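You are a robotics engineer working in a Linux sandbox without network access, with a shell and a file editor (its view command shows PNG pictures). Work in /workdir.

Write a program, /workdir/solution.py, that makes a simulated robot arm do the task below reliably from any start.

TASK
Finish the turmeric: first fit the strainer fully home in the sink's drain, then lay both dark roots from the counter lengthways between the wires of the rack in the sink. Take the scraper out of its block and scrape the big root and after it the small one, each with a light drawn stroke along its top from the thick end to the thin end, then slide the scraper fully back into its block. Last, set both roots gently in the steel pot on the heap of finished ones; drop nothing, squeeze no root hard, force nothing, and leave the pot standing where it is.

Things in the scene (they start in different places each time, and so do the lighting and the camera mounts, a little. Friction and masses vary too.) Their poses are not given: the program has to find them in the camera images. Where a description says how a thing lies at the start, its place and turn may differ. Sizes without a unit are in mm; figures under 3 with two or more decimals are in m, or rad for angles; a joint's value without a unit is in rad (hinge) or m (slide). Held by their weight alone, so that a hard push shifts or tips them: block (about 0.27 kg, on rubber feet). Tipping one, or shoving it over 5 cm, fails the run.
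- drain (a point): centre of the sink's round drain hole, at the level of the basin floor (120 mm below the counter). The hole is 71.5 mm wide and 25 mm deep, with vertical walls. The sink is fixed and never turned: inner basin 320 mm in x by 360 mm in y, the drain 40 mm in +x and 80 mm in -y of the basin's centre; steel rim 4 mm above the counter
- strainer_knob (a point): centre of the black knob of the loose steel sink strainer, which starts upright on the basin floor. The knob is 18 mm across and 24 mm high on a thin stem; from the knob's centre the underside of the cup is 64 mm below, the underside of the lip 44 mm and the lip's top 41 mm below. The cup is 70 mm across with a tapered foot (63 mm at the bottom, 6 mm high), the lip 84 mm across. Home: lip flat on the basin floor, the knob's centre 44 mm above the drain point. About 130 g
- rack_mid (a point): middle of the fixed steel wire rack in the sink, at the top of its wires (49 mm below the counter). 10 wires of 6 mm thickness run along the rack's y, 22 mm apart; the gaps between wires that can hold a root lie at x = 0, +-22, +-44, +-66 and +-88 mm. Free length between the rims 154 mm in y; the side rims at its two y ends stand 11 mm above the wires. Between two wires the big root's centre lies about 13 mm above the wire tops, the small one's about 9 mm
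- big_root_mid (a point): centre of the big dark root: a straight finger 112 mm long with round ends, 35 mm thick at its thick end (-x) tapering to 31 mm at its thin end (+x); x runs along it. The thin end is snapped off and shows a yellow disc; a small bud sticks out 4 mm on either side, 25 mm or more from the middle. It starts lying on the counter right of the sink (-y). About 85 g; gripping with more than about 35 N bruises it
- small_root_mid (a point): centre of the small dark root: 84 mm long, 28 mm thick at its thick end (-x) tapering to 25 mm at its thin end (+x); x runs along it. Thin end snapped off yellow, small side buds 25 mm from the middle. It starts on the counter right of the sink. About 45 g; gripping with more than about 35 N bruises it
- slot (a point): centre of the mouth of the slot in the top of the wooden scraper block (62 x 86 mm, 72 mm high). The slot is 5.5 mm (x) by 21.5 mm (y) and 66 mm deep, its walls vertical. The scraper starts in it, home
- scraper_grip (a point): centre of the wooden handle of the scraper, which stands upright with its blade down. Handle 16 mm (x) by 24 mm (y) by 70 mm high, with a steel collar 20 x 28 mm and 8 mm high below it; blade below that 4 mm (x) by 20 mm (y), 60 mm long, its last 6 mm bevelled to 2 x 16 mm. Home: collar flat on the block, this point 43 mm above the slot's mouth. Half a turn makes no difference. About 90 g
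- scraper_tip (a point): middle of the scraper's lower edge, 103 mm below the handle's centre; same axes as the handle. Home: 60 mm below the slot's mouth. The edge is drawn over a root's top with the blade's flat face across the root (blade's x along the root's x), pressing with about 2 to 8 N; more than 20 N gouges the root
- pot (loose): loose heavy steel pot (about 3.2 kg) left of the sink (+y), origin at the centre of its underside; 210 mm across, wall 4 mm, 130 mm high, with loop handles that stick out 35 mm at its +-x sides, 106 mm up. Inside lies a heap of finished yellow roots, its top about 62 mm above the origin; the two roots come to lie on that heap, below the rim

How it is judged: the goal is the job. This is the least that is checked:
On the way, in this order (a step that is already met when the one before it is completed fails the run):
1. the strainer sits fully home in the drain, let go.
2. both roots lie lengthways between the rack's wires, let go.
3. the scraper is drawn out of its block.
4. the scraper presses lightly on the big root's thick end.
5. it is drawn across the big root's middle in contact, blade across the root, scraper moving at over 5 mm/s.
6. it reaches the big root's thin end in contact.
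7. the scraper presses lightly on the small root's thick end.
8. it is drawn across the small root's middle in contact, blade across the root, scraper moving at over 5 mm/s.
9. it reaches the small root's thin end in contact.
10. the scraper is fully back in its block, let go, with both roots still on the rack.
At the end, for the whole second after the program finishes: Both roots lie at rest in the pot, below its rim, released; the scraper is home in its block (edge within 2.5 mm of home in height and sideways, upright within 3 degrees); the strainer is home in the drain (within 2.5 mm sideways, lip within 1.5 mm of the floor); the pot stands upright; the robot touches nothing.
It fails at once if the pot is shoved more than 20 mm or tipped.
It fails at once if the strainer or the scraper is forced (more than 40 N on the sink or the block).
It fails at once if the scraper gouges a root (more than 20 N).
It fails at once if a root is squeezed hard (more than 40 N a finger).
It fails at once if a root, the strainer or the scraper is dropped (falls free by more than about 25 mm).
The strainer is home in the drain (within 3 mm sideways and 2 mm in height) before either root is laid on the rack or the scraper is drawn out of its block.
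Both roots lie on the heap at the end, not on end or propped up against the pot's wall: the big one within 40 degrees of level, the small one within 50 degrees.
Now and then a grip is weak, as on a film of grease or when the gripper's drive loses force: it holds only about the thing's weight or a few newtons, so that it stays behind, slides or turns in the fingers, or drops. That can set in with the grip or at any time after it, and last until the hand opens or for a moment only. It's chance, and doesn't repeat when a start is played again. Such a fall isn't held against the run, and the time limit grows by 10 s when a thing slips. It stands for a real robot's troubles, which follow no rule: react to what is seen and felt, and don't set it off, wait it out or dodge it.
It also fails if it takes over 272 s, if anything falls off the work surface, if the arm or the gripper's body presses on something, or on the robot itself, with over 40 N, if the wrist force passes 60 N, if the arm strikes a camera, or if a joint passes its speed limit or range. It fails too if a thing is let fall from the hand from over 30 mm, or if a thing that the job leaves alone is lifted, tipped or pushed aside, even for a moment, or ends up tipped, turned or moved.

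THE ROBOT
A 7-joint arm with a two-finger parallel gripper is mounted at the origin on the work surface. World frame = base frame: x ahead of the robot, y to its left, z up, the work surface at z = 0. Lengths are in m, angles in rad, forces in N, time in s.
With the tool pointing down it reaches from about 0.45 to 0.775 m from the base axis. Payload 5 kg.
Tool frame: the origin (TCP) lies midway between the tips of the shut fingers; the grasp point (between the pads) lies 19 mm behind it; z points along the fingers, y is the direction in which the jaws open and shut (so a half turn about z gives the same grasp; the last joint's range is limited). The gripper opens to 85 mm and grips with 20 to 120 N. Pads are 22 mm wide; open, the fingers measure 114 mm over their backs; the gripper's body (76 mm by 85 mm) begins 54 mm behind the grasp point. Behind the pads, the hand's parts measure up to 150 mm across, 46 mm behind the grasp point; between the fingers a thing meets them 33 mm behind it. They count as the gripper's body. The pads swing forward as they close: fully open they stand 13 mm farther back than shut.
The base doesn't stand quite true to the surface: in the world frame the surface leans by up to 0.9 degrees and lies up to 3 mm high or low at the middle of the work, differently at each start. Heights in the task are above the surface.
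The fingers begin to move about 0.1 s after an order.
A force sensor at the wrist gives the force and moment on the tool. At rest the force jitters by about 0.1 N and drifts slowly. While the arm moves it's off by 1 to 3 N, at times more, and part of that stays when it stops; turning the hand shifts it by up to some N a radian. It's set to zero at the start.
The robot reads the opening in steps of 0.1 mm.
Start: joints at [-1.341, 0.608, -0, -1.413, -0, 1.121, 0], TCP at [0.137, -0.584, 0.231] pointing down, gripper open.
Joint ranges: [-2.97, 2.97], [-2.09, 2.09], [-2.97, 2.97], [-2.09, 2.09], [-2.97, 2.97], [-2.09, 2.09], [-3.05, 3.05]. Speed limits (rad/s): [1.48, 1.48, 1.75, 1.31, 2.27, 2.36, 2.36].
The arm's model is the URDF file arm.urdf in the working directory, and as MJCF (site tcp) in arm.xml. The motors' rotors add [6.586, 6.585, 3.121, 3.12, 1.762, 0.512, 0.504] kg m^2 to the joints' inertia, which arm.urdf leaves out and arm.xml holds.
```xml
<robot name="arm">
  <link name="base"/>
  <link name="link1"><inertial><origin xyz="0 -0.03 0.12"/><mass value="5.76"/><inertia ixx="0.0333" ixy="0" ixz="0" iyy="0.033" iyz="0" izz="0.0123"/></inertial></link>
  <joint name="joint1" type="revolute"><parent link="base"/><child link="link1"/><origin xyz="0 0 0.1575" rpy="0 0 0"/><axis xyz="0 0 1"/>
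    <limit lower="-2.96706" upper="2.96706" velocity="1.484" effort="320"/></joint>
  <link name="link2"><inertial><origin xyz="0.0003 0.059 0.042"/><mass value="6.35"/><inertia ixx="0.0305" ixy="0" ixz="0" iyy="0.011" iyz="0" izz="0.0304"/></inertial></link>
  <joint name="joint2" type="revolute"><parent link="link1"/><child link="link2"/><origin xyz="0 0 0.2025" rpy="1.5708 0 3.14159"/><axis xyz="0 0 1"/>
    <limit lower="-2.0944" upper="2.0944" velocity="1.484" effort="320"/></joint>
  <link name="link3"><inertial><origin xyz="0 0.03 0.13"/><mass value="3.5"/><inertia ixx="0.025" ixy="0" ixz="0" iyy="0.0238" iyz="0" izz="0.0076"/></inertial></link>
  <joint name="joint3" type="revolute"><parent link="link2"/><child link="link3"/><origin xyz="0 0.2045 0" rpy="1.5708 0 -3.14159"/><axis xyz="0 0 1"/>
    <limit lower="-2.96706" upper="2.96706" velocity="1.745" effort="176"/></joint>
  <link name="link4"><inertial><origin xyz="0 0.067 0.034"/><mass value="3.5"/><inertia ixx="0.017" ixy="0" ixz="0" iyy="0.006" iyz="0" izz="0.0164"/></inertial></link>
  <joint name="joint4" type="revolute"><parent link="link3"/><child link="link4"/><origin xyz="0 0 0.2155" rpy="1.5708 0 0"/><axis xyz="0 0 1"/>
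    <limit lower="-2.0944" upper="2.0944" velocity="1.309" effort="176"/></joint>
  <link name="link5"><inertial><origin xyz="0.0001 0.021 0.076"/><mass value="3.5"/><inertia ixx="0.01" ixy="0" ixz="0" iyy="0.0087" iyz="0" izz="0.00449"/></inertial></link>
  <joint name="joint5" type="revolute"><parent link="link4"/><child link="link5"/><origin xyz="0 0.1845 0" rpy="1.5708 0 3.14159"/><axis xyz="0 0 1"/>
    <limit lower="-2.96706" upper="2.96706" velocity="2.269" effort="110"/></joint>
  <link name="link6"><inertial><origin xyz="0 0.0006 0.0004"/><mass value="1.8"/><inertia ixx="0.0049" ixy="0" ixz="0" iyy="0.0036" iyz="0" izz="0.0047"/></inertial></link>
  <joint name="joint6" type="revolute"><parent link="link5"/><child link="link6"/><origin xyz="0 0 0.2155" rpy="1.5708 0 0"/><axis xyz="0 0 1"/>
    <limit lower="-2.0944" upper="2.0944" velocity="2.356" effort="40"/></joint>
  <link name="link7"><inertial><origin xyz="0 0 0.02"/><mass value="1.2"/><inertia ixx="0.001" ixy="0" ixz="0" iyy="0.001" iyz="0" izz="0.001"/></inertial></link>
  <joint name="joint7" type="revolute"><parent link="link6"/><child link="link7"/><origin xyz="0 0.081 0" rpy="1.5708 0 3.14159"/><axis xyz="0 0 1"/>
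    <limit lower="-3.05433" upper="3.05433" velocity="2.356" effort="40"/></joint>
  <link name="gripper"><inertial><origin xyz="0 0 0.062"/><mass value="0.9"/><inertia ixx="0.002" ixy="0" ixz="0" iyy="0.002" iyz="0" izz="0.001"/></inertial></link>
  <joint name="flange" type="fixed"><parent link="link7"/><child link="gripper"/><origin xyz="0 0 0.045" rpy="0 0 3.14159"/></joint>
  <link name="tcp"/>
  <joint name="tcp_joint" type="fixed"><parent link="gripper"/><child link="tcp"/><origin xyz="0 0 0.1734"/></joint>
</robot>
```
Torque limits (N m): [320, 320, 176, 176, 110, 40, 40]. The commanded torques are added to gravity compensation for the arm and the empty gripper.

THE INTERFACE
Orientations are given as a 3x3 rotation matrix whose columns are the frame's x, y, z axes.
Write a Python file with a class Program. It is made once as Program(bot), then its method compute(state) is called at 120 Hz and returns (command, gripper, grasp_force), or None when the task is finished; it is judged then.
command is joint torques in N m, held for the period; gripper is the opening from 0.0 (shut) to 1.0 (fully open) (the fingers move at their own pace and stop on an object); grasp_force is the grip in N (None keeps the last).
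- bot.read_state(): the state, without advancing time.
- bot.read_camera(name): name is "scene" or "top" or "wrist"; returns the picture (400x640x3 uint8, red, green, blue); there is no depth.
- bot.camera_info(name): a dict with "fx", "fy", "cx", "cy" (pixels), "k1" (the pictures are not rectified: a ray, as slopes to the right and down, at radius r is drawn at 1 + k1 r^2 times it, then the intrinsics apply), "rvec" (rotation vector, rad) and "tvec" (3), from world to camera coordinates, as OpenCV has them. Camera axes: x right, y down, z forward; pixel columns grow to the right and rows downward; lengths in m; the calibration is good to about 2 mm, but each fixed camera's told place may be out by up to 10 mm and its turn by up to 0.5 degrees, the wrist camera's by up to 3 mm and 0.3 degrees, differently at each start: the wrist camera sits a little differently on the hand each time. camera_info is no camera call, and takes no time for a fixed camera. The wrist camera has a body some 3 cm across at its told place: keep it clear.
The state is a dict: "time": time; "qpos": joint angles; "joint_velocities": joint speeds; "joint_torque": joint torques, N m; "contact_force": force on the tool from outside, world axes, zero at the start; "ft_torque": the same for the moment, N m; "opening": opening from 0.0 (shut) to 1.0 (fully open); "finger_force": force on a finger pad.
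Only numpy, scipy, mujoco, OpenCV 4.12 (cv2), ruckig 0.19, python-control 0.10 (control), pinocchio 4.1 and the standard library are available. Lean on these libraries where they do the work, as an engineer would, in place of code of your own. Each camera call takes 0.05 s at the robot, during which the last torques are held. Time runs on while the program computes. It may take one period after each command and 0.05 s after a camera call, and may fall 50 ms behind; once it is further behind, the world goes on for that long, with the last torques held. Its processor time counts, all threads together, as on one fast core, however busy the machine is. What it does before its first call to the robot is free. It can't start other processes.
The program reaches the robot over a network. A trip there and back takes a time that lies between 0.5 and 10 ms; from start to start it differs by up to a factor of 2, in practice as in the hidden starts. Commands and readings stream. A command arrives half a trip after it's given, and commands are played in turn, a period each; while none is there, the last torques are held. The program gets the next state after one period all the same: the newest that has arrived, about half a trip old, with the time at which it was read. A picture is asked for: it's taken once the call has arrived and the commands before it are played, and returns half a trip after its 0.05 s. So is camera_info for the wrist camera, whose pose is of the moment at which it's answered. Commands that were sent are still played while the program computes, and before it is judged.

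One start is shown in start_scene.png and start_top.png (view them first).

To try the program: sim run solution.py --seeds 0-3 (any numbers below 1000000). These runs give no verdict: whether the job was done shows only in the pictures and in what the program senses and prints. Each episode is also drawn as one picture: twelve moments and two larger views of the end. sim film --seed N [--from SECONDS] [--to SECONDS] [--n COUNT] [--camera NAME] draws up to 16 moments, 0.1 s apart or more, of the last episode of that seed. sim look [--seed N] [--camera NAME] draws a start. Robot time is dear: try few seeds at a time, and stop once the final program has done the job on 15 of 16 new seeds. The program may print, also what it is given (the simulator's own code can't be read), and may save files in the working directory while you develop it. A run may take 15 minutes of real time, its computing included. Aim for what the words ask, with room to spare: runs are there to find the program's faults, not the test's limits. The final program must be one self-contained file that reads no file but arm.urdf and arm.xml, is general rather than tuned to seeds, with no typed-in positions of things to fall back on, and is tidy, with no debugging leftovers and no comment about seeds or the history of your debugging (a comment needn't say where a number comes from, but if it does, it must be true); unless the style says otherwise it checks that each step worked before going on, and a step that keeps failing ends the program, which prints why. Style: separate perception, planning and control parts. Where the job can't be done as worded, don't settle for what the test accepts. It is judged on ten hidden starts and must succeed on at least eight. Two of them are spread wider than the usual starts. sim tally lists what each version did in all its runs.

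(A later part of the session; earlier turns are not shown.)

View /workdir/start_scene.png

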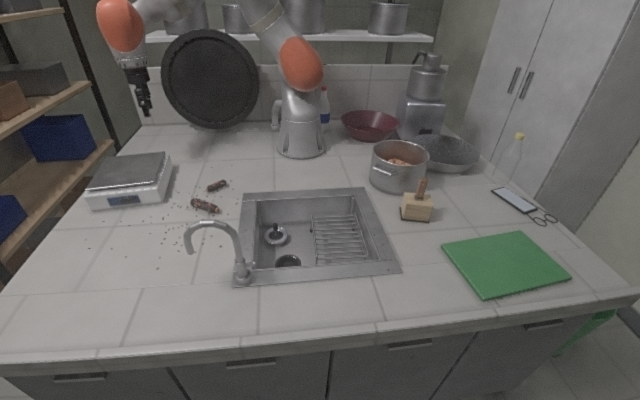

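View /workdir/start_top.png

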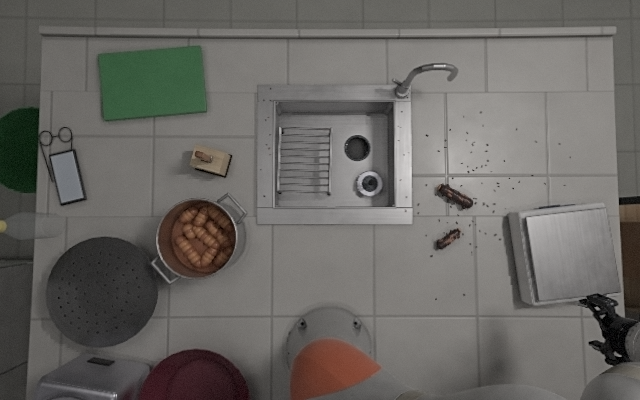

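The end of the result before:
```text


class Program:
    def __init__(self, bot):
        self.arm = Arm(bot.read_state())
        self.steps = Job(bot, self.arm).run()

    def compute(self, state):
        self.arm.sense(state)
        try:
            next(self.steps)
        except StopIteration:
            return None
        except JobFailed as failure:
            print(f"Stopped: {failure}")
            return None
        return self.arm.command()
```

```bash
cd /workdir && cat src/[0-4]*.py > solution.py; sed -i "s/'7331'/'9308'/" dev/t8.py; dev/py dev/t8.py; grep -n "def fit_outlines" -B45 -A50 src/1_perc.py; grep -n "def box_outline" -A25 src/1_perc.py; grep -n "def spot_block" -A30 src/1_perc.py; cat dev/lib.py
```

```bash
cd /workdir && cat src/3_plan.py | head -420
```

```bash
cd /workdir && cat src/3_plan.py | tail -n +421
```

```text
109.txt -0.1,0.1 q0.89 0.1,0.2 q0.93 | 1243.txt 0.2,-0.1 q0.91 0.0,0.0 q0.94 | 1798.txt -0.3,0.0 q0.89 -0.4,-0.1 q0.91 | 2258.txt -0.2,0.2 q0.89 -0.1,0.1 q0.89 | 2297.txt -0.2,-0.1 q0.93 -0.1,-0.2 q0.87 | 2503.txt 0.1,-0.2 q0.91 0.1,-0.3 q0.89 | 25065.txt 0.1,-0.0 q0.93 | 2574.txt -0.2,0.0 q0.91 -0.8,-0.2 q0.87 | 3036.txt -0.0,0.4 q0.96 -0.1,-0.0 q0.98 -0.1,-0.1 q0.98 | 3768.txt -0.1,0.1 q0.91 -0.1,0.0 q0.93 | 3840.txt 0.0,-0.0 q1.00 0.0,0.0 q0.94 | 3871.txt 0.1,0.0 q0.93 -0.0,0.1 q0.93 | 4061.txt 0.2,0.0 q0.83 -0.0,-0.0 q0.94 | 5066.txt -0.1,0.3 q0.78 -0.5,-0.0 q0.89 | 509.txt -0.3,0.0 q0.91 0.2,-0.2 q0.94 | 5205.txt -0.1,0.1 q0.93 0.0,0.1 q0.91 | 5298.txt -1.2,0.1 q0.94 -0.0,0.0 q0.91 -0.1,0.0 q0.93 | 5490.txt 0.2,0.0 q0.93 0.0,0.1 q0.93 0.0,0.1 q0.91 | 5560.txt 0.1,0.1 q0.96 0.2,-0.1 q0.94 0.0,-0.1 q0.93 | 5775.txt 0.0,0.0 q0.87 0.0,0.0 q0.94 | 588.txt -0.0,0.1 q0.94 -0.0,0.1 q0.94 0.1,0.2 q0.94 0.0,0.1 q0.94 | 6229.txt 0.1,0.0 q0.91 0.1,-0.1 q0.93 | 673.txt -0.0,0.0 q0.94 -0.0,-0.1 q0.94 | 6980.txt -0.1,0.0 q0.89 0.1,-0.0 q0.81 | 7331.txt -1.6,-0.1 q0.91 -0.3,0.0 q0.83 -0.5,-0.0 q0.83 | 7750.txt -0.1,0.2 q0.87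 0.4,0.3 q0.89 | 8765.txt 0.1,-0.0 q0.89 0.2,-0.0 q0.93 | 9113.txt -0.6,-1.0 q0.87 -1.1,-1.3 q0.92 | 9303.txt 0.1,-0.1 q0.87 -0.2,0.0 q0.91 -0.1,0.1 q0.93 | 9308.txt -0.1,4.6 q0.78 -0.1,-0.0 q0.89 -0.1,-0.0 q0.89 | 9437.txt -0.0,0.1 q0.93 0.1,0.0 q0.93 | 9664.txt -0.2,-0.1 q0.93 -0.2,-0.1 q0.93 | 
 0.000379102457414525 0.0014427707294603523 -0.0019506006399200443 0.006622240618191902
122-                section(0.019, 0.010, 0.069, tip - 0.092)]
123-    finger = [np.vstack(pair) for pair in zip(sections, sections[1:])]
124-    body = np.vstack([section(0.008, -0.043, 0.043, -0.073), section(0.038, -0.043, 0.043, -0.105)])
125-    return [part * (1, side, 1) for part in finger for side in (-1, 1)] + [body]
126-
127-
128-# ---- Fitting outlines to edges ----
129-
130-@dataclass
131-class Outline:
132-    """Pixels on a predicted edge, its outward normals, and what kind of edge it is."""
133-    view: View
134-    kind: str
135-    uv: np.ndarray
136-    normal: np.ndarray
137-    visible: np.ndarray = True
138-
139-
140-def outline(view, kind, points, outward, visible=True, camera=None):
141-    uv = view.project(np.stack([points, points + 1e-4 * outward]), camera)
142-    return Outline(view, kind, uv[0], unit(uv[1] - uv[0]), visible)
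143-
144-
145-def find_edge(line, reach):
146-    """Search along the normals; return the edge's pixels, which were found, which were in view."""
147-    steps = np.arange(-reach - 1, reach + 1.25, 0.5)
148-    uv = line.uv[:, None] + steps[:, None] * line.normal[:, None]
149-    slope = np.gradient(sample(line.view.shade, uv), 0.5, axis=1)
150-    if line.kind == "dark":
151-        score = slope
152-    elif line.kind == "bright":
153-        score = -slope
154-    else:
155-        # Colour tells which edge is meant; brightness is sharper and places it.
156-        fall = -np.gradient(sample(getattr(line.view, line.kind), uv), 0.5, axis=1)
157-        score = 5 * gaussian_filter1d(fall, 2.5, axis=1) * (8 * slope ** 2 + 0.025)
158-    rows = np.arange(len(uv))
159-    best = score[:, 1:-1].argmax(axis=1) + 1
160-    before, peak, after = (score[rows, best + i] for i in (-1, 0, 1))
161-    shift = steps[best] + 0.25 * (after - before) / np.maximum(2 * peak - before - after, 1e-9)
162-    in_view = line.visible & (sample(line.view.clear, uv).min(axis=1) > 0.5)
163-    found = in_view & (peak > 0.012) & (peak >= before) & (peak >= after)
164-    return line.uv + np.where(found, shift, 0)[:, None] * line.normal, found, in_view
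165-
166-
167:def fit_outlines(model, guess, spread, reaches, tolerance=1.5):
168-    """Fit model(x) -> outlines to the pictures' edges, with a prior of the given spread.
169-
170-    Returns x and the share of the visible outline that lies within tolerance of an edge.
171-    """
172-    guess, spread = np.asarray(guess, float), np.asarray(spread, float)
173-    scaled = np.zeros(len(guess))
174-    for reach in reaches:
175-        lines = model(guess + scaled * spread)
176-        edge, found, in_view = map(np.concatenate, zip(*(find_edge(l, reach) for l in lines)))
177-        normal = np.concatenate([l.normal for l in lines])
178-
179-        def residuals(s):
180-            uv = np.concatenate([l.uv for l in model(guess + s * spread)])
181-            return np.r_[((uv - edge) * normal).sum(axis=1)[found], s]
182-
183-        result = least_squares(residuals, scaled, loss="cauchy", f_scale=max(0.7, reach / 4),
184-                               max_nfev=5, ftol=1e-3)
185-        scaled = result.x
186-    matched = np.sum(np.abs(result.fun[:-len(guess)]) < tolerance)
187-    return guess + scaled * spread, matched / max(in_view.sum(), 15)
188-
189-
190-RING = np.array([direction(a) for a in np.linspace(0, 2 * np.pi, 60, endpoint=False)])
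191-
192-
193-def circle_outline(view, kind, pose, radius, camera=None):
194-    spokes = RING @ pose.R.T
195-    return outline(view, kind, pose.p + radius * spokes, spokes, camera=camera)
196-
197-
198-def box_outline(view, kind, pose, half):
199-    """The twelve edges of a box, of which those on its silhouette count as visible."""
200-    eye = pose.local(view.camera.p)
201-    points = BOX_POINTS * half
202-    facing = [((eye - points) * face).sum(axis=1) > 0 for face in BOX_FACES]
203-    outward = unit(np.cross(BOX_TANGENTS, points - eye))
204-    outward *= np.sign((outward * points).sum(axis=1))[:, None]
205-    return outline(view, kind, pose.apply(points), outward @ pose.R.T, facing[0] != facing[1])
206-
207-
208-def _box_edges():
209-    rows = [(a * EX + b * EY + t * UP, UP, a * EX, b * EY)
210-            for a, b, t in product((-1, 1), (-1, 1), np.linspace(-0.8, 0.8, 9))]
211-    table = np.concatenate([np.roll(rows, i, axis=2) for i in range(3)]).swapaxes(0, 1)
212-    return table[0], table[1], table[2:]
213-
214-
215-BOX_POINTS, BOX_TANGENTS, BOX_FACES = _box_edges()
216-
217-
198:def box_outline(view, kind, pose, half):
199-    """The twelve edges of a box, of which those on its silhouette count as visible."""
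200-    eye = pose.local(view.camera.p)
201-    points = BOX_POINTS * half
202-    facing = [((eye - points) * face).sum(axis=1) > 0 for face in BOX_FACES]
203-    outward = unit(np.cross(BOX_TANGENTS, points - eye))
204-    outward *= np.sign((outward * points).sum(axis=1))[:, None]
205-    return outline(view, kind, pose.apply(points), outward @ pose.R.T, facing[0] != facing[1])
206-
207-
208-def _box_edges():
209-    rows = [(a * EX + b * EY + t * UP, UP, a * EX, b * EY)
210-            for a, b, t in product((-1, 1), (-1, 1), np.linspace(-0.8, 0.8, 9))]
211-    table = np.concatenate([np.roll(rows, i, axis=2) for i in range(3)]).swapaxes(0, 1)
212-    return table[0], table[1], table[2:]
213-
214-
215-BOX_POINTS, BOX_TANGENTS, BOX_FACES = _box_edges()
216-
217-
218-def leaning(x):
219-    """Pose from a position and the two level parts of a rotation vector."""
220-    return Pose(x[:3], turn([x[3], x[4], 0]))
221-
222-
223-# ---- Drain and strainer ----
410:def spot_block(views, around, reach, pot):
411-    """Rough pose of the slot: the patch of wood of the block's size outside the pot."""
412-    score, centre, axis = find_patch(
413-        views, "warm", around, reach, 2 * BLOCK_HALF[1::-1],
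414-        lambda view, points: sighted_through_pot(view, points, pot, 0.015))
415-    if score < 0.3:
416-        raise StepFailed("the scraper's block is not to be seen")
417-    return Pose(centre, turn((heading(axis) + np.pi / 2) * UP))
418-
419-
420-# ---- Roots ----
421-
422-def root_outline(view, root, swell=0.0, channel="warm"):
423-    """Silhouette of a tapered rod with round ends."""
424-    arc = np.linspace(-np.pi / 2, np.pi / 2, 13)[:, None]
425-    points, outward = [], []
426-    for end, radius, sign in ((root.thick_end, root.thick_radius + swell, -1),
427-                              (root.thin_end, root.thin_radius + swell, 1)):
428-        sight = end - view.camera.p
429-        sine = min(radius / np.linalg.norm(sight), 0.9)
430-        sight = unit(sight)
431-        ahead = unit(root.axis - (root.axis @ sight) * sight)
432-        rim = sign * np.cos(arc) * ahead + np.sin(arc) * np.cross(sight, ahead)
433-        outward.append(np.sqrt(1 - sine ** 2) * rim - sine * sight)
434-        points.append(end + radius * outward[-1])
435-    along = np.linspace(0.05, 0.95, 18)[:, None]
436-    for side in (0, -1):
437-        points.append((1 - along) * points[0][side] + along * points[1][side])
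438-        outward.append((1 - along) * outward[0][side] + along * outward[1][side])
439-    visible = np.ones(2 * len(arc) + 2 * len(along), bool)
440-    visible[len(arc):2 * len(arc)] = np.abs(arc[:, 0]) < 0.3   # the snapped end is not round
import pickle,time,sys,glob,os
exec(''.join(open(f).read() for f in sorted(glob.glob('src/[0-4]*.py'))))
from plot import plot
np.set_printoptions(precision=4,suppress=True,linewidth=200)
def load(i):
    L,V=pickle.load(open('dev/data/%s.pkl'%i,'rb'));o=[]
    if os.path.exists('dev/data/%s.pk2'%i):V+=pickle.load(open('dev/data/%s.pk2'%i,'rb'))
    for t,im,l,c,T,op in V:
        v=View(im,l,Pose(*c),T and Pose(*T),op);v.t=t;v.draw=np.ascontiguousarray(im[...,::-1]);cv2.putText(v.draw,'%d t%.1f'%(len(o),t),(220,20),0,.6,(0,255,255),2);o.append(v)
    return np.array(L),o
def sheet(vs,cols=3,out='dev/m.png',crop=None,z=1):
    ims=[v.draw if crop is None else v.draw[crop[0]:crop[1],crop[2]:crop[3]] for v in vs]
    while len(ims)%cols:ims.append(ims[0]*0)
    cv2.imwrite(out,cv2.resize(np.vstack([np.hstack(ims[i:i+cols]) for i in range(0,len(ims),cols)]),None,fx=z,fy=z,interpolation=cv2.INTER_AREA if z<1 else cv2.INTER_CUBIC))
def trace(L,a=0,b=999,out='dev/p.png'):
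    L=L[(L[:,0]>a)&(L[:,0]<b)];plot(L[:,0],[('z',L[:,6]*1e3),('err',(L[:,1:4]-L[:,4:7])*1e3),('Fxy',L[:,7:9]),('Fz',L[:,9]),('open',L[:,10]*1e3),('ff',L[:,11])],out)
def mark(lines,col=(0,255,0)):
    for l in lines:
        e,f,iv=find_edge(l,2)
        for p in l.uv[iv]:cv2.circle(l.view.draw,tuple(np.int32(p+.5)),0,col,-1)
```

```text
# ======================================================================================
# Planning
# ======================================================================================

ROOT_GRIP, STRAINER_GRIP, SCRAPER_GRIP = 24.0, 40.0, 60.0   # N
STROKE_FORCE, STROKE_SPEED = 5.3, 0.016
STEEPEST = {BIG_ROOT.name: np.radians(35), SMALL_ROOT.name: np.radians(42)}   # on the heap
SLOT_SEARCH = [(0, 0)] * 3 + [(0, 0.004), (0, -0.004), (0.0025, 0), (-0.0025, 0)]
LOOKING_OPENING = 0.06
RELEASE_GAP = 0.009   # how far the fingers open to let a root go
WRIST_POINTS = np.vstack([0.05 * RING[::8] - 0.175 * UP, 0.08 * RING[::8] - 0.25 * UP])


def level_distance(points, centre):
    return np.linalg.norm((points - centre)[..., :2], axis=-1)


class Scene:
    """What is known of the things' places."""

    def __init__(self):
        self.drain = None
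        self.strainer = None   # pose of the top of the lip
        self.rack = None
        self.pot = None        # centre of the rim
        self.slot = None
        self.scraper_home = True
        self.roots = {}

    @property
    def basin(self):
        """Centre of the basin at the level of the counter."""
        return self.drain - DRAIN_IN_BASIN

    def other_roots(self, *names):
        return [root for root in self.roots.values() if root.name not in names]

    def heights(self, points, margin, without=()):
        """Top of whatever stands within a level margin of each point, but for the named roots."""
        x, y, _ = (points - self.basin).T
        counter = self.basin[2]
        from_pot = level_distance(points, self.pot) - POT_INNER_RADIUS
        from_slot = level_distance(points, self.slot.p)
        things = [
            ((abs(x) > BASIN_HALF[0] - margin) | (abs(y) > BASIN_HALF[1] - margin),
             counter + SINK_RIM),
            # The tap stands behind the basin, on the drain's side.
            ((x > BASIN_HALF[0] + 0.005 - margin) & (y < margin - 0.16), counter + 0.21),
            ((from_pot > -margin) & (from_pot < 0.045 + margin), self.pot[2]),
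            (from_slot < 0.053 + margin, self.slot.p[2]),
            ((from_slot < 0.025 + margin) & self.scraper_home,
             self.slot.p[2] + HANDLE_OVER_SLOT + HANDLE_HALF[2])]
        if self.rack is not None:
            across, along, _ = np.abs(self.rack.local(points)).T
            wide = across < WIRE_COUNT * WIRE_PITCH / 2 - 0.007 + margin
            things += [
                (wide & (along < RACK_HALF_LENGTH + margin), self.rack.p[2]),
                (wide & (abs(along - RACK_HALF_LENGTH) < WIRE_RADIUS + margin),
                 self.rack.p[2] + RACK_RIM),
                (level_distance(points, self.strainer.p) < KNOB_WIDTH / 2 + margin,
                 self.strainer.p[2] + KNOB_OVER_LIP + KNOB_HEIGHT / 2)]
        for root in self.other_roots(*without):
            things += [(level_distance(points, point) < root.radius + margin,
                        point[2] + root.radius) for point in root.spine()]
        return np.max([np.where(near, top, self.drain[2]) for near, top in things], axis=0)

    def crowding(self, points, without=()):
        """A cost for coming down on these points: 0 with room to spare, over 14 in collision."""
        return sum(cost * np.any(self.heights(points, margin, without) > points[:, 2])
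                   for margin, cost in ((0.0, 10), (0.003, 3), (0.007, 1), (0.012, 0.4)))

    def lowest_for_fingers(self, point, held_name):
        """Height at which a descent must end, as a weak grip does not feel its load land."""
        if self.in_pot(point):
            return self.pot[2] - POT_HEIGHT + HEAP_HEIGHT - 0.016
        return self.heights(point[None], 0.0, [held_name])[0] - 0.002

    def gaps(self):
        offsets = (np.arange(WIRE_COUNT - 1) - (WIRE_COUNT - 2) / 2) * WIRE_PITCH
        return self.rack.apply(offsets[:, None] * EX)

    @staticmethod
    def seat_height(root):
        """Height of a root's centre above the wire tops when it lies between two."""
        return np.sqrt((root.radius + WIRE_RADIUS) ** 2 - (WIRE_PITCH / 2) ** 2) - WIRE_RADIUS

    def is_racked(self, root):
        x, y, z = self.rack.local(root.centre)
        return (np.abs(self.rack.local(self.gaps())[:, 0] - x).min() < 0.005
                and abs(y) + root.length / 2 < RACK_HALF_LENGTH
                and abs(z - self.seat_height(root)) < 0.012
                and abs(root.axis @ self.rack.R[:, 0]) < 0.12 and abs(root.axis[2]) < 0.2)

    def in_pot(self, point):
        return level_distance(point, self.pot) < POT_INNER_RADIUS

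    def root_channel(self, point):
        """The picture channel in which a root stands out against what lies below a point."""
        return "dull" if self.in_pot(point) else "warm"


class Hand:
    """Takes the hand about the scene, clear of what stands in it."""

    def __init__(self, arm, cameras, scene):
        self.arm, self.cameras, self.scene = arm, cameras, scene
        self.standoffs = [0.06, 0.085, 0.04]   # how far the hand stands back from what it views

    def change_viewpoint(self):
        """Take the next pictures from a little elsewhere, in case glare spoiled the last."""
        self.standoffs.append(self.standoffs.pop(0))

    def points(self, opening):
        """Points on the outside of the gripper, the wrist and the camera, in the tool frame."""
        camera = self.cameras.mount.p + 0.02 * np.array(list(product((-1, 1), repeat=3)))
        corners = np.unique(np.vstack(hand_parts(opening)), axis=0)
        return np.vstack([corners, np.unique(corners * (0, 1, 1), axis=0), camera, WRIST_POINTS])

    def turning(self, pose):
        """How far the last joint has to turn to reach a pose."""
        return abs(wrap(heading(pose.p) - heading(pose.R[:, 0])) - self.arm.q[6])

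    def cheapest(self, options):
        """The pose that costs least among the (cost, pose) pairs that the arm can reach."""
        for cost, pose in sorted(options, key=lambda option: option[0]):
            if cost < 14 and all(self.arm.model.solve(pose.shifted(z * UP)) is not None
                                 for z in (0, 0.05)):
                return pose
        raise StepFailed("the hand has no room or reach there")

    def travel(self, goal, opening=None, load=(), headroom=0.025, without=()):
        """Rise as far as needed, set the fingers, cross over and come down.

        load is points of the held thing in the tool frame.
        """
        arm = self.arm
        body = np.vstack([self.points(max(arm.opening, opening or 0)), *load])
        path = path_between(arm.target, goal)
        swept = np.vstack([path(s).at_height(0).apply(body) for s in np.linspace(0, 1, 20)])
        tops = np.maximum(self.scene.heights(swept, 0.022, without), self.scene.basin[2])
        cruise = np.max(tops - swept[:, 2]) + headroom
        if arm.target.p[2] < cruise - 0.003:
            yield from arm.move(arm.target.at_height(cruise))
        if opening is not None:
            arm.finger_order = opening
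        if goal.p[2] < cruise - 0.003:
            yield from arm.move(goal.at_height(cruise))
        yield from arm.move(goal)

    def look(self, point, yaw, height, side=0.0, opening=FULL_OPENING):
        """Wrist picture of a point from above, with the fingertips a given height over it."""
        place = point + turn(yaw * UP) @ (-self.standoffs[0], side, height)
        radius = np.hypot(*place[:2])
        place[:2] *= np.clip(radius, 0.445, 0.75) / radius
        yaw = heading(place) + np.clip(wrap(yaw - heading(place)), -2.9, 2.9)
        yield from self.travel(Pose(place, pointing_down(yaw)), opening)
        return (yield from self.cameras.wrist())

    def look_twice(self, point, yaw, height):
        """Two pictures from either side of a point, the nearer first."""
        across = 0.05 * direction(yaw + np.pi / 2)
        middle = point - self.standoffs[0] * direction(yaw)
        inner = min(np.hypot(*(middle + s * across)[:2]) for s in (-1, 1))
        point = point + np.clip(0.445 - inner, 0, 0.05) * direction(heading(point))
        side = np.copysign(0.05, (self.arm.target.p - point) @ across)
        first = yield from self.look(point, yaw, height, side, LOOKING_OPENING)
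        return [first, (yield from self.look(point, yaw, height, -side, LOOKING_OPENING))]

    def yaw_along(self, point, axis):
        """Of the two ways to line the hand up with an axis, the easier one."""
        def cost(yaw):
            strain = max(0, abs(wrap(yaw - heading(point))) - 2.0)
            return self.turning(Pose(point, pointing_down(yaw))) + 10 * strain

        return min(heading(axis), heading(-axis), key=cost)


class Job:
    """The steps of the task, each checked and tried again if it did not work."""

    def __init__(self, bot, arm):
        self.arm = arm
        self.cameras = Cameras(bot, arm)
        self.scene = Scene()
        self.hand = Hand(arm, self.cameras, self.scene)
        self.strainer_seen = True   # false from gripping it until it has been seen again
        self.roots_told_apart = False
        self.put_down_height = None   # how low the fingertips may go to put their load back
        self.carried = None    # name of the root in the fingers
        self.astray = set()    # names of roots that left the fingers unseen
        self.scraper = None    # the HeldScraper while it is in the fingers
        self.roots_disturbed = False   # whether the scraper has been near since they were seen
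        self.unscraped = [BIG_ROOT.name, SMALL_ROOT.name]

    def run(self):
        yield from self.persist("finding the things", self.survey)
        yield from self.persist("measuring the sink", self.measure_sink)
        yield from self.persist("seating the strainer", self.seat_strainer)
        yield from self.persist("measuring the rack", self.measure_rack)
        yield from self.persist("laying the roots on the rack", self.rack_roots, tries=6)
        yield from self.persist("scraping the roots", self.scrape_roots, tries=5)
        yield from self.persist("measuring the pot", self.measure_pot)
        yield from self.persist("setting the roots in the pot", self.pot_roots, tries=6)
        print("Done: the strainer and the scraper are home and both scraped roots are in the pot.")

    def persist(self, title, step, tries=4):
        for _ in range(tries):
            try:
                yield from self.free_hand()
                return (yield from step())
            except StepFailed as failure:
                reason = f"{title}: {failure}"
                print(f"Setback in {reason}.")
                self.hand.change_viewpoint()
        raise JobFailed(f"{tries} tries failed at {reason}")

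    def free_hand(self):
        """After a setback, put down whatever the hand still holds."""
        arm = self.arm
        if self.carried:
            root = self.scene.roots[self.carried]
            self.scene.roots[root.name] = root.at(arm.target.p, root.axis)
            self.astray.add(root.name)
            self.put_down_height = self.scene.lowest_for_fingers(arm.target.p, root.name)
            self.carried = None
        if arm.grip_lost:
            arm.held_width = None
        if arm.held_width and self.scraper:
            yield from self.stow_scraper()
        elif arm.held_width:
            yield from arm.tare()
            yield from arm.touch(arm.target.p[2] - self.put_down_height, 0.01, threshold=1.5)
            yield from arm.release(0.012)
        self.scraper = None

    # ---- Measuring ----

    def survey(self):
        """Rough places of everything, from the top camera."""
        scene = self.scene
        top = yield from self.cameras.fixed("top")
        scene.drain = spot_drain(top)
        scene.pot = spot_pot(top, scene.basin)
        left = scene.basin + (-0.06, BASIN_HALF[1] + 0.27, 2 * BLOCK_HALF[2])
        scene.slot = spot_block([top], left, 0.32, scene.pot)
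        yield from self.arm.steady()
        scene.roots = {}
        for root in (BIG_ROOT, SMALL_ROOT):
            right = scene.basin + (-0.08, -BASIN_HALF[1] - 0.2, root.radius)
            score, found = spot_root([top], root, right, 0.32, scene.roots.values(), scene.pot,
                                     "swarthy")
            if score < 0.3:
                raise StepFailed(f"the {root.name} is not to be seen on the counter")
            scene.roots[root.name] = found

    def measure_sink(self):
        """Measure the drain and the strainer, and the wrist camera's mount along with them."""
        arm, cameras, scene = self.arm, self.cameras, self.scene
        floor = scene.drain - DRAIN_IN_BASIN[0] * EX
        views = []
        for quarter, height in ((-1, 0.24), (-1, 0.15), (0, 0.17), (1, 0.15)):
            back = 0.03 * EX * (quarter == 0)
            views.append((yield from self.hand.look(floor - back, quarter * np.pi / 2, height)))
        flange, scene.strainer, mount = calibrate_on_sink(views, cameras.mount, scene.drain)
        drain = flange.p - FLANGE_HEIGHT * UP
        # What the top camera got wrong about the drain, it got wrong about the rest too.
        error = (drain - scene.drain) * (1, 1, 0)
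        scene.drain, scene.pot, scene.slot = drain, scene.pot + error, scene.slot.shifted(error)
        scene.roots = {r.name: r.at(r.centre + error, r.axis) for r in scene.roots.values()}

        # Downward views cannot tell how high the camera sits on the hand; a touch can.
        top = scene.strainer.p[2] + KNOB_OVER_LIP + KNOB_HEIGHT / 2
        yield from self.hand.travel(self.knob_grasp().at_height(top + 0.008), opening=0.0)
        yield from arm.tare()
        if not (yield from arm.touch(0.016, 0.006)):
            raise StepFailed("the strainer's knob was not felt where it was seen")
        rise = (arm.pose.p[2] - top) * UP
        cameras.mount = mount.shifted(-rise)
        scene.drain, scene.strainer = scene.drain + rise, scene.strainer.shifted(rise)
        yield from arm.move(arm.target.shifted(0.005 * UP))

    def measure_rack(self):
        middle = self.scene.basin + (0, BASIN_HALF[1] / 2, -RACK_DEPTH)
        views = yield from self.hand.look_twice(middle, np.pi / 2, 0.11)
        self.scene.rack = locate_rack(views, self.scene.basin)

    def measure_pot(self):
        view = yield from self.hand.look(self.scene.pot, heading(self.scene.pot), 0.08)
        self.scene.pot = fit_pot(view, self.scene.pot)

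    # ---- Strainer ----

    def knob_grasp(self):
        """Grasp on the knob that keeps clear of the basin's walls, there and over the drain."""
        scene = self.scene
        tips = scene.strainer.apply(KNOB_OVER_LIP * UP) - 0.017 * UP
        home = scene.drain + (LIP_THICKNESS + KNOB_OVER_LIP - 0.017) * UP
        body = self.hand.points(0.04)
        poses = [Pose(tips, pointing_down(yaw)) for yaw in np.arange(8) * np.pi / 4]
        return self.hand.cheapest(
            (scene.crowding(np.vstack([pose.apply(body), Pose(home, pose.R).apply(body)]))
             + 0.1 * self.hand.turning(pose), pose) for pose in poses)

    def strainer_is_home(self):
        """Look where the strainer stands."""
        scene = self.scene
        self.strainer_seen = False
        floor = np.r_[scene.basin[0], scene.drain[1] + 0.04, scene.drain[2]]
        views = yield from self.hand.look_twice(floor, np.pi / 2, 0.15)
        scene.strainer = locate_strainer(views, scene.drain)
        self.strainer_seen = True
        error = scene.strainer.p - scene.drain - LIP_THICKNESS * UP
        level = scene.strainer.R[2, 2] > np.cos(0.1)
        return level and np.all(np.abs(error) < (0.002, 0.002, 0.004))

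    def held_strainer(self, expected):
        """Centre of the lip in the tool frame; fails if it has moved in the fingers."""
        view = yield from self.cameras.wrist()
        lip = view.tool.local(fit_strainer([view], view.tool.apply(expected)).p)
        if np.linalg.norm(lip - expected) > 0.004:
            raise StepFailed("it slid in the fingers")
        return lip

    def seat_strainer(self):
        arm, scene = self.arm, self.scene
        if not self.strainer_seen and (yield from self.strainer_is_home()):
            return
        grasp = self.knob_grasp()
        yield from arm.spread(0.04)
        if level_distance(arm.target.p, grasp.p) > 0.003:
            yield from self.hand.travel(grasp.shifted(0.035 * UP))
        yield from arm.move(grasp, speed=0.05)
        self.strainer_seen = False
        yield from arm.grip(KNOB_WIDTH, STRAINER_GRIP)
        self.put_down_height = grasp.p[2]
        lip = grasp.local(scene.strainer.p)
        seated = scene.drain + LIP_THICKNESS * UP
        lift = max(seated[2] + CUP_DEPTH, scene.strainer.p[2]) + 0.008 - scene.strainer.p[2]
        yield from arm.move(arm.target.shifted(lift * UP), speed=0.05)
        lip = yield from self.held_strainer(lip)
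        home = Pose(seated - grasp.R @ lip, grasp.R)
        yield from arm.move(home.at_height(arm.target.p[2]), speed=0.15, acceleration=0.5)
        self.put_down_height = home.p[2]
        yield from self.held_strainer(lip)
        yield from arm.tare()
        yield from arm.slide_down(home.p[2] - 0.004, force=6, speed=0.01)
        yield from arm.release(0.016)
        if not (yield from self.strainer_is_home()):
            raise StepFailed("it did not go fully home")

    # ---- Roots ----

    def fit_root_in(self, views, name, reach=0.1):
        scene = self.scene
        root = scene.roots[name]
        channel = scene.root_channel(root.centre)
        others = [other for other in scene.other_roots(name) if other.name not in self.astray]
        score, rough = spot_root(views, root, root.centre, reach, others, scene.pot, channel)
        self.astray.add(name)
        if score < 0.4:
            raise StepFailed(f"the {name} is not where it was expected")
        found = fit_root(views, rough, channel)
        # On the heap a root's outline may be half hidden; its patch shows that it lies there.
        if found is None and not scene.in_pot(rough.centre):
            raise StepFailed(f"the {name} was not recognised")
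        scene.roots[name] = found or rough
        self.astray.remove(name)
        return scene.roots[name]

    def search_root(self, name):
        """Find a root that fell, on whichever level it came to rest."""
        scene = self.scene
        root, others = scene.roots[name], scene.other_roots(name)
        last = np.r_[root.centre[:2], scene.basin[2]]
        scene.roots[name] = root.at(last, root.axis)
        levels = [(scene.basin[2] + z + root.radius, "warm")
                  for z in (0, -RACK_DEPTH, -(RACK_DEPTH + BASIN_DEPTH) / 2, -BASIN_DEPTH)]
        levels.append((scene.pot[2] - POT_HEIGHT + HEAP_HEIGHT + 0.01, "dull"))
        for place in (last, scene.basin, scene.basin - (0.08, 0.35, 0),
                      scene.basin + (0, 0.35, 0), scene.pot - POT_HEIGHT * UP):
            views = yield from self.hand.look_twice(place, heading(place) + 1.0, 0.19)
            found = []
            for z, channel in levels:
                around = np.r_[place[:2], z]
                found.append(spot_root(views, root, around, 0.27, others, scene.pot, channel))
                yield from self.arm.steady()
            score, rough = max(found, key=lambda spot: spot[0])
            if score > 0.6:
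                scene.roots[name] = rough
                return
        raise JobFailed(f"the {name} fell and is nowhere to be seen")

    def measure_root(self, name):
        if name in self.astray:
            yield from self.search_root(name)
        root = self.scene.roots[name]
        yaw = self.hand.yaw_along(root.centre, root.axis)
        height = max(0.09, self.scene.basin[2] + 0.03 - root.centre[2])
        views = yield from self.hand.look_twice(root.centre, yaw, height)
        if not self.roots_told_apart:
            self.tell_roots_apart(views)
        return self.fit_root_in(views, name)

    def tell_roots_apart(self, views):
        """Confirm from close by that the root taken for the big one is the big one."""
        scene = self.scene
        big, small = scene.roots.values()
        self.roots_told_apart = True
        as_big, as_small = (spot_root(views, root, big.centre, 0.1, [small], scene.pot)[0]
                            for root in (big, small))
        if as_small > as_big + 0.17:
            scene.roots = {big.name: big.at(small.centre, small.axis),
                           small.name: small.at(big.centre, big.axis)}
            raise StepFailed("the two roots were mistaken for each other")

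    def root_grasp(self, root, opening):
        """Grasp across a root's balance point: from straight above if there is room."""
        body = self.hand.points(opening)
        slope = np.arcsin(root.axis[2])
        options = []
```

```text
        for roll, pitch in sorted(product((0, -0.25, 0.25, -0.5, 0.5), (0, -0.3, 0.3)),
                                  key=np.linalg.norm):
            for sign, shift in product((1, -1), (0, -0.01, 0.01)):
                axes = (pointing_down(heading(sign * root.axis))
                        @ turn(sign * slope * EY) @ turn(roll * EX) @ turn(pitch * EY))
                depth = root.radius - 0.0045 - 0.008 * (abs(roll) + abs(pitch))
                pose = Pose(root.centre + (shift - 0.002) * root.axis + depth * axes[:, 2], axes)
                points = pose.apply(body)
                points[:, 2] = np.maximum(points[:, 2], root.centre[2] + 0.002)
                cost = 3 * (abs(roll) + abs(pitch)) + 60 * abs(shift)
                cost += 0.1 * self.hand.turning(pose) + self.scene.crowding(points, [root.name])
                options.append((cost, pose))
                if cost < 0.35 and self.arm.model.solve(pose.shifted(0.05 * UP)) is not None:
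                    return pose
                yield
        return self.hand.cheapest(options)

    def watch_root(self, held):
        """Update a root's pose in the hand."""
        view = yield from self.cameras.wrist()
        if not held.update(view, self.scene.root_channel(view.tool.p)):
            raise StepFailed(f"the {held.root.name} is not in the fingers as it should be")

    def pick_root(self, root):
        """Lift a root a little and see that it came along; returns it as a HeldRoot."""
        arm = self.arm
        opening = 2 * root.radius + 0.016
        grasp = yield from self.root_grasp(root, opening)
        yield from self.hand.travel(grasp.shifted(-0.022 * grasp.R[:, 2]), opening)
        yield from arm.tare()
        if (yield from arm.touch(0.022, 0.018, threshold=3, way=grasp.R[:, 2])):
            yield from arm.move(arm.target.shifted(-0.003 * grasp.R[:, 2]))
            if arm.target.local(root.centre)[2] > -0.002:
                raise StepFailed(f"the fingers met something beside the {root.name}")
        yield from arm.grip(2 * root.radius, ROOT_GRIP)
        self.put_down_height = arm.target.p[2]
        root = root.moved(arm.target.inverse())
        root = root.at(root.centre * (1, 0, 1), unit(root.axis * (1, 0, 1)))
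        held = HeldRoot((yield from self.cameras.wrist()), root)
        yield from arm.move(arm.target.shifted(0.018 * UP), speed=0.06)
        yield from self.watch_root(held)
        if held.slip > 0.003:
            raise StepFailed(f"the {root.name} slid in the fingers")
        if arm.grip_weak:
            raise StepFailed(f"the grip on the {root.name} is weak")
        self.carried = root.name
        return held

    def lay_root(self, held, seat, doubt):
        """Set the held root down by feel, level, its centre on seat give or take doubt in height.

        The seat's axes are those of an upright hand lined up with the root.
        """
        arm, name = self.arm, held.root.name

        def tool_over(height):
            """Tool pose with the root as level as the hand can make it, its low end this high."""
            pitch = np.arctan(held.root.axis[2] / held.root.axis[0])
            axes = seat.R @ turn(np.clip(pitch, -0.45, 0.45) * (abs(pitch) > 0.07) * EY)
            droop = abs(axes[2] @ held.root.axis) * (held.root.length / 2 - held.root.radius)
            return Pose(seat.p + (height + droop) * UP - axes @ held.root.centre, axes)

        underside = held.root.spine(3) + held.root.radius * UP
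        yield from self.hand.travel(tool_over(doubt + 0.03), load=[underside], headroom=0.035,
                                    without=[name])
        yield from self.watch_root(held)
        if held.slip > 0.003:
            print(f"The {name} has shifted in the fingers; allowing for that.")
            doubt += 0.006
        yield from arm.move(tool_over(doubt), speed=0.08)
        yield from arm.tare()
        lowest = self.scene.lowest_for_fingers(seat.p, name)
        yield from arm.slide_down(lowest, force=2.5, speed=0.01)
        arm.check_grip()
        yield from arm.release(RELEASE_GAP)
        self.scene.roots[name] = held.root.moved(arm.target)
        self.carried = None

    def rack_seat(self, root):
        """A gap between wires that is well clear of the basin's walls and of the other root."""
        scene = self.scene
        middle = np.clip(scene.rack.p[0], scene.basin[0] - 0.025, scene.basin[0] + 0.025)
        wanted = middle + 2 * WIRE_PITCH * (1 if root.name == BIG_ROOT.name else -1)
        other, = scene.other_roots(root.name)

        def cost(gap):
            spine = root.at(gap, scene.rack.R[:, 1]).spine()
            room = level_distance(spine[:, None], other.spine()).min()
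            return abs(gap[0] - wanted) + 10 * max(0, 0.06 - room)

        return Pose(min(scene.gaps(), key=cost) + scene.seat_height(root) * UP,
                    pointing_down(heading(scene.rack.R[:, 1])))

    def check_rack(self, names):
        """Measure the roots that should lie on the rack and see that they do."""
        scene = self.scene
        middle = np.mean([scene.roots[name].centre for name in names], axis=0)
        views = yield from self.hand.look_twice(middle, np.pi / 2, 0.08)
        for root in [self.fit_root_in(views, name, 0.08) for name in names]:
            if not scene.is_racked(root):
                raise StepFailed(f"the {root.name} does not lie between two wires")

    def rack_roots(self):
        scene = self.scene

        def racked(name):
            return name not in self.astray and scene.is_racked(scene.roots[name])

        for name in sorted(scene.roots, key=lambda name: name not in self.astray):
            if racked(name):
                continue
            root = yield from self.measure_root(name)
            if not racked(name):
                held = yield from self.pick_root(root)
                yield from self.lay_root(held, self.rack_seat(root), doubt=0.011)
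            yield from self.check_rack([n for n in scene.roots if n == name or racked(n)])

    def rerack_roots(self):
        if self.roots_disturbed:
            self.roots_disturbed = False
            yield from self.check_rack(list(self.scene.roots))
        yield from self.rack_roots()

    def heap_seat(self, root):
        """A place on the heap, beside its middle, clear of the wall and of the other root."""
        scene = self.scene
        middle = scene.pot + (HEAP_HEIGHT - POT_HEIGHT + root.radius - 0.006) * UP
        flanks = [root.at(side * root.radius * EY, EX).spine() for side in (-1, 1)]
        ends = root.length / 2 * np.array([EX, -EX])
        other, = scene.other_roots(root.name)
        hand = self.hand.points(2 * root.radius + RELEASE_GAP)
        body = np.vstack([hand + 0.009 * UP, *flanks, ends])
        options = []
        for swing, side in product(np.arange(-6, 7) * np.pi / 12, np.linspace(-0.045, 0.045, 13)):
            axes = pointing_down(heading(scene.pot) + swing)
            for along in (0, -0.02, 0.02, 0.032):
                pose = Pose(middle + axes @ (along, side, 0), axes)
                cost = 30 * abs(abs(side) - 0.028) + 30 * abs(along) + 0.1 * abs(swing)
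                points = pose.apply(body)
                low = points[points[:, 2] < middle[2] + 0.035]
                room = level_distance(low[:, None], other.spine()).min() - other.radius
                cost += 25000 * max(0, 0.008 - room) ** 2 + scene.crowding(points, scene.roots)
                options.append((cost, pose))
            yield
        return self.hand.cheapest(options)

    def pot_roots(self):
        scene = self.scene

        def inside(name):
            return name not in self.astray and scene.in_pot(scene.roots[name].centre)

        def potted(name):
            return inside(name) and abs(scene.roots[name].axis[2]) < np.sin(STEEPEST[name])

        for name in sorted(scene.roots, key=lambda name: name not in self.astray):
            if potted(name):
                continue
            root = yield from self.measure_root(name)
            if not potted(name):
                seat = yield from self.heap_seat(root)
                held = yield from self.pick_root(root)
                yield from self.lay_root(held, seat, doubt=0.018)
            yaw = heading(self.arm.target.R[:, 0])
            views = yield from self.hand.look_twice(scene.pot, yaw, 0.05)
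            for other in filter(inside, scene.roots):
                self.fit_root_in(views, other)
        for name in scene.roots:
            if not potted(name):
                raise StepFailed(f"the {name} does not lie flat on the heap")

    # ---- Scraper ----

    def watch_scraper(self, resting_on=None):
        """Update the scraper's pose in the hand."""
        self.arm.check_grip()
        if not self.scraper.update((yield from self.cameras.wrist()), resting_on):
            raise StepFailed("the scraper's handle is not to be seen between the fingers")

    def check_scraper(self):
        yield from self.watch_scraper()
        if self.scraper.slip > 0.005:
            self.arm.slipping = True
            raise StepFailed(f"the scraper slid {self.scraper.slip * 1e3:.0f} mm in the fingers")
        if self.arm.grip_weak:
            raise StepFailed("the grip on the scraper is weak")

    def measure_block(self):
        """Measure the slot; returns whether the scraper is seen home in it."""
        scene = self.scene
        scene.scraper_home = True
        yaw = self.hand.yaw_along(scene.slot.p, scene.slot.R[:, 1])
        views = yield from self.hand.look_twice(scene.slot.p, yaw, 0.11)
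        scene.slot = fit_block(views, spot_block(views, scene.slot.p, 0.1, scene.pot))
        rise = scraper_rise(views, scene.slot)
        return rise is not None and rise < 0.003

    def grip_scraper(self):
        arm, scene = self.arm, self.scene
        home = scene.slot.shifted(HANDLE_OVER_SLOT * UP)
        yaw = self.hand.yaw_along(home.p, home.R[:, 1])
        grasp = Pose(home.p - 0.011 * UP, pointing_down(yaw))
        arm.finger_order = 0.036
        yield from arm.move(grasp.shifted(0.07 * UP))
        yield from arm.move(grasp.shifted(0.006 * UP), speed=0.06)
        yield from arm.tare()
        if (yield from arm.touch(0.006, 0.012)):
            raise StepFailed("the hand met the scraper's handle")
        yield from arm.grip(2 * HANDLE_HALF[0], SCRAPER_GRIP)
        self.scraper = HeldScraper((yield from self.cameras.wrist()), grasp.inverse() @ home)
        scene.scraper_home = False

    def draw_scraper(self):
        yield from self.grip_scraper()
        for distance in (0.012, 0.056):
            yield from self.arm.slide_up(distance, 0.035)
            yield from self.check_scraper()

    def carry_scraper(self, goal):
        # The headroom allows for the length of handle that could slide through the fingers.
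        yield from self.hand.travel(goal, load=[self.scraper.edge], headroom=0.04)

    def stroke(self, root):
        """One light stroke along a root's top, from the thick end to the thin end."""
        arm = self.arm
        wires = self.scene.rack.R[:, 1]
        way = np.sign(root.axis @ wires) * wires
        axes = pointing_down(self.hand.yaw_along(root.centre, np.cross(UP, way)))
        start = Pose(root.thick_end + root.thick_radius * UP - axes @ self.scraper.edge, axes)
        yield from self.carry_scraper(start.shifted(0.04 * UP))
        yield from self.check_scraper()
        self.roots_disturbed = True
        yield from arm.tare()
        if (yield from arm.touch(0.033, 0.022)):
            raise StepFailed(f"the scraper met something above the {root.name}")
        yield from arm.tare()
        contact = 0.0
        if (yield from arm.touch(0.018, 0.006, threshold=1.5)):
            length = np.linalg.norm(root.thin_end - root.thick_end) + 0.001
            contact = yield from arm.draw(way, length, STROKE_FORCE, STROKE_SPEED)
        yield from arm.move(arm.target.shifted(0.02 * UP))
        yield from self.check_scraper()
        if contact < 0.95:
            raise StepFailed(f"the scraper lost touch with the {root.name}")

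    def deepen_grip(self):
        """With the scraper upright on its edge, take back what slid through the fingers."""
        arm, scraper = self.arm, self.scraper
        slide = scraper.pose.p[2] - scraper.first.p[2]
        if slide > 0.02 and (arm.target @ scraper.pose).R[2, 2] > np.cos(0.05):
            yield from arm.spread(2 * HANDLE_HALF[0] + 0.002)
            yield from arm.touch(slide - 0.003, 0.025, threshold=6)
            yield from arm.grip(2 * HANDLE_HALF[0], SCRAPER_GRIP)
            yield from self.watch_scraper(resting_on=self.scene.slot.p[2])

    def stow_scraper(self):
        """Slide the scraper home, feeling along the slot if the edge lands on the block."""
        arm, slot, scraper = self.arm, self.scene.slot, self.scraper
        blade = HANDLE_TO_EDGE - HANDLE_OVER_SLOT

        def tool_for(offset, height):
            """Tool pose with the scraper upright and its edge this high over the slot."""
            upright = Pose(slot.apply((*offset, height + HANDLE_TO_EDGE)), slot.R)
            return upright @ scraper.pose.inverse()

        def edge():
            return slot.local(arm.target.apply(scraper.edge))

        yield from self.watch_scraper()
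        if min(np.hypot(*edge()[:2]), level_distance(arm.target.p, slot.p)) > 0.02:
            yield from self.carry_scraper(tool_for((0, 0), 0.04))
            yield from self.watch_scraper()
        for miss, offset in enumerate(SLOT_SEARCH):
            if edge()[2] > 0.002:
                height = max(edge()[2], 0.008) if scraper.slip else 0.008
                yield from arm.move(tool_for(offset, height), speed=0.06)
            yield from arm.tare()
            yield from arm.slide_down(tool_for(offset, -blade - 0.01).p[2], force=4, speed=0.013)
            yield from self.watch_scraper()
            if -0.008 < edge()[2] + blade < 0.012:
                yield from arm.release(0.02)
                self.scraper, self.scene.scraper_home = None, True
                return
            if edge()[2] > -0.025:
                yield from self.watch_scraper(resting_on=slot.p[2])
                if miss == 1:
                    yield from self.deepen_grip()
            yield from arm.slide_up(max(0.008 - edge()[2], 0.004), 0.03)
        raise StepFailed("the scraper does not go into its slot")

    def scrape_roots(self):
        if not self.scene.scraper_home and not (yield from self.measure_block()):
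            raise JobFailed("the scraper fell out of the hand, and cannot be taken up lying down")
        if self.unscraped:
            if self.roots_disturbed:
                yield from self.persist("seeing to the roots on the rack", self.rerack_roots)
            yield from self.measure_block()
            yield from self.draw_scraper()
            while self.unscraped:
                yield from self.stroke(self.scene.roots[self.unscraped[0]])
                del self.unscraped[0]
            yield from self.stow_scraper()
        if not (yield from self.measure_block()):
            yield from self.grip_scraper()
            yield from self.stow_scraper()
```

View /workdir/dev/m.png

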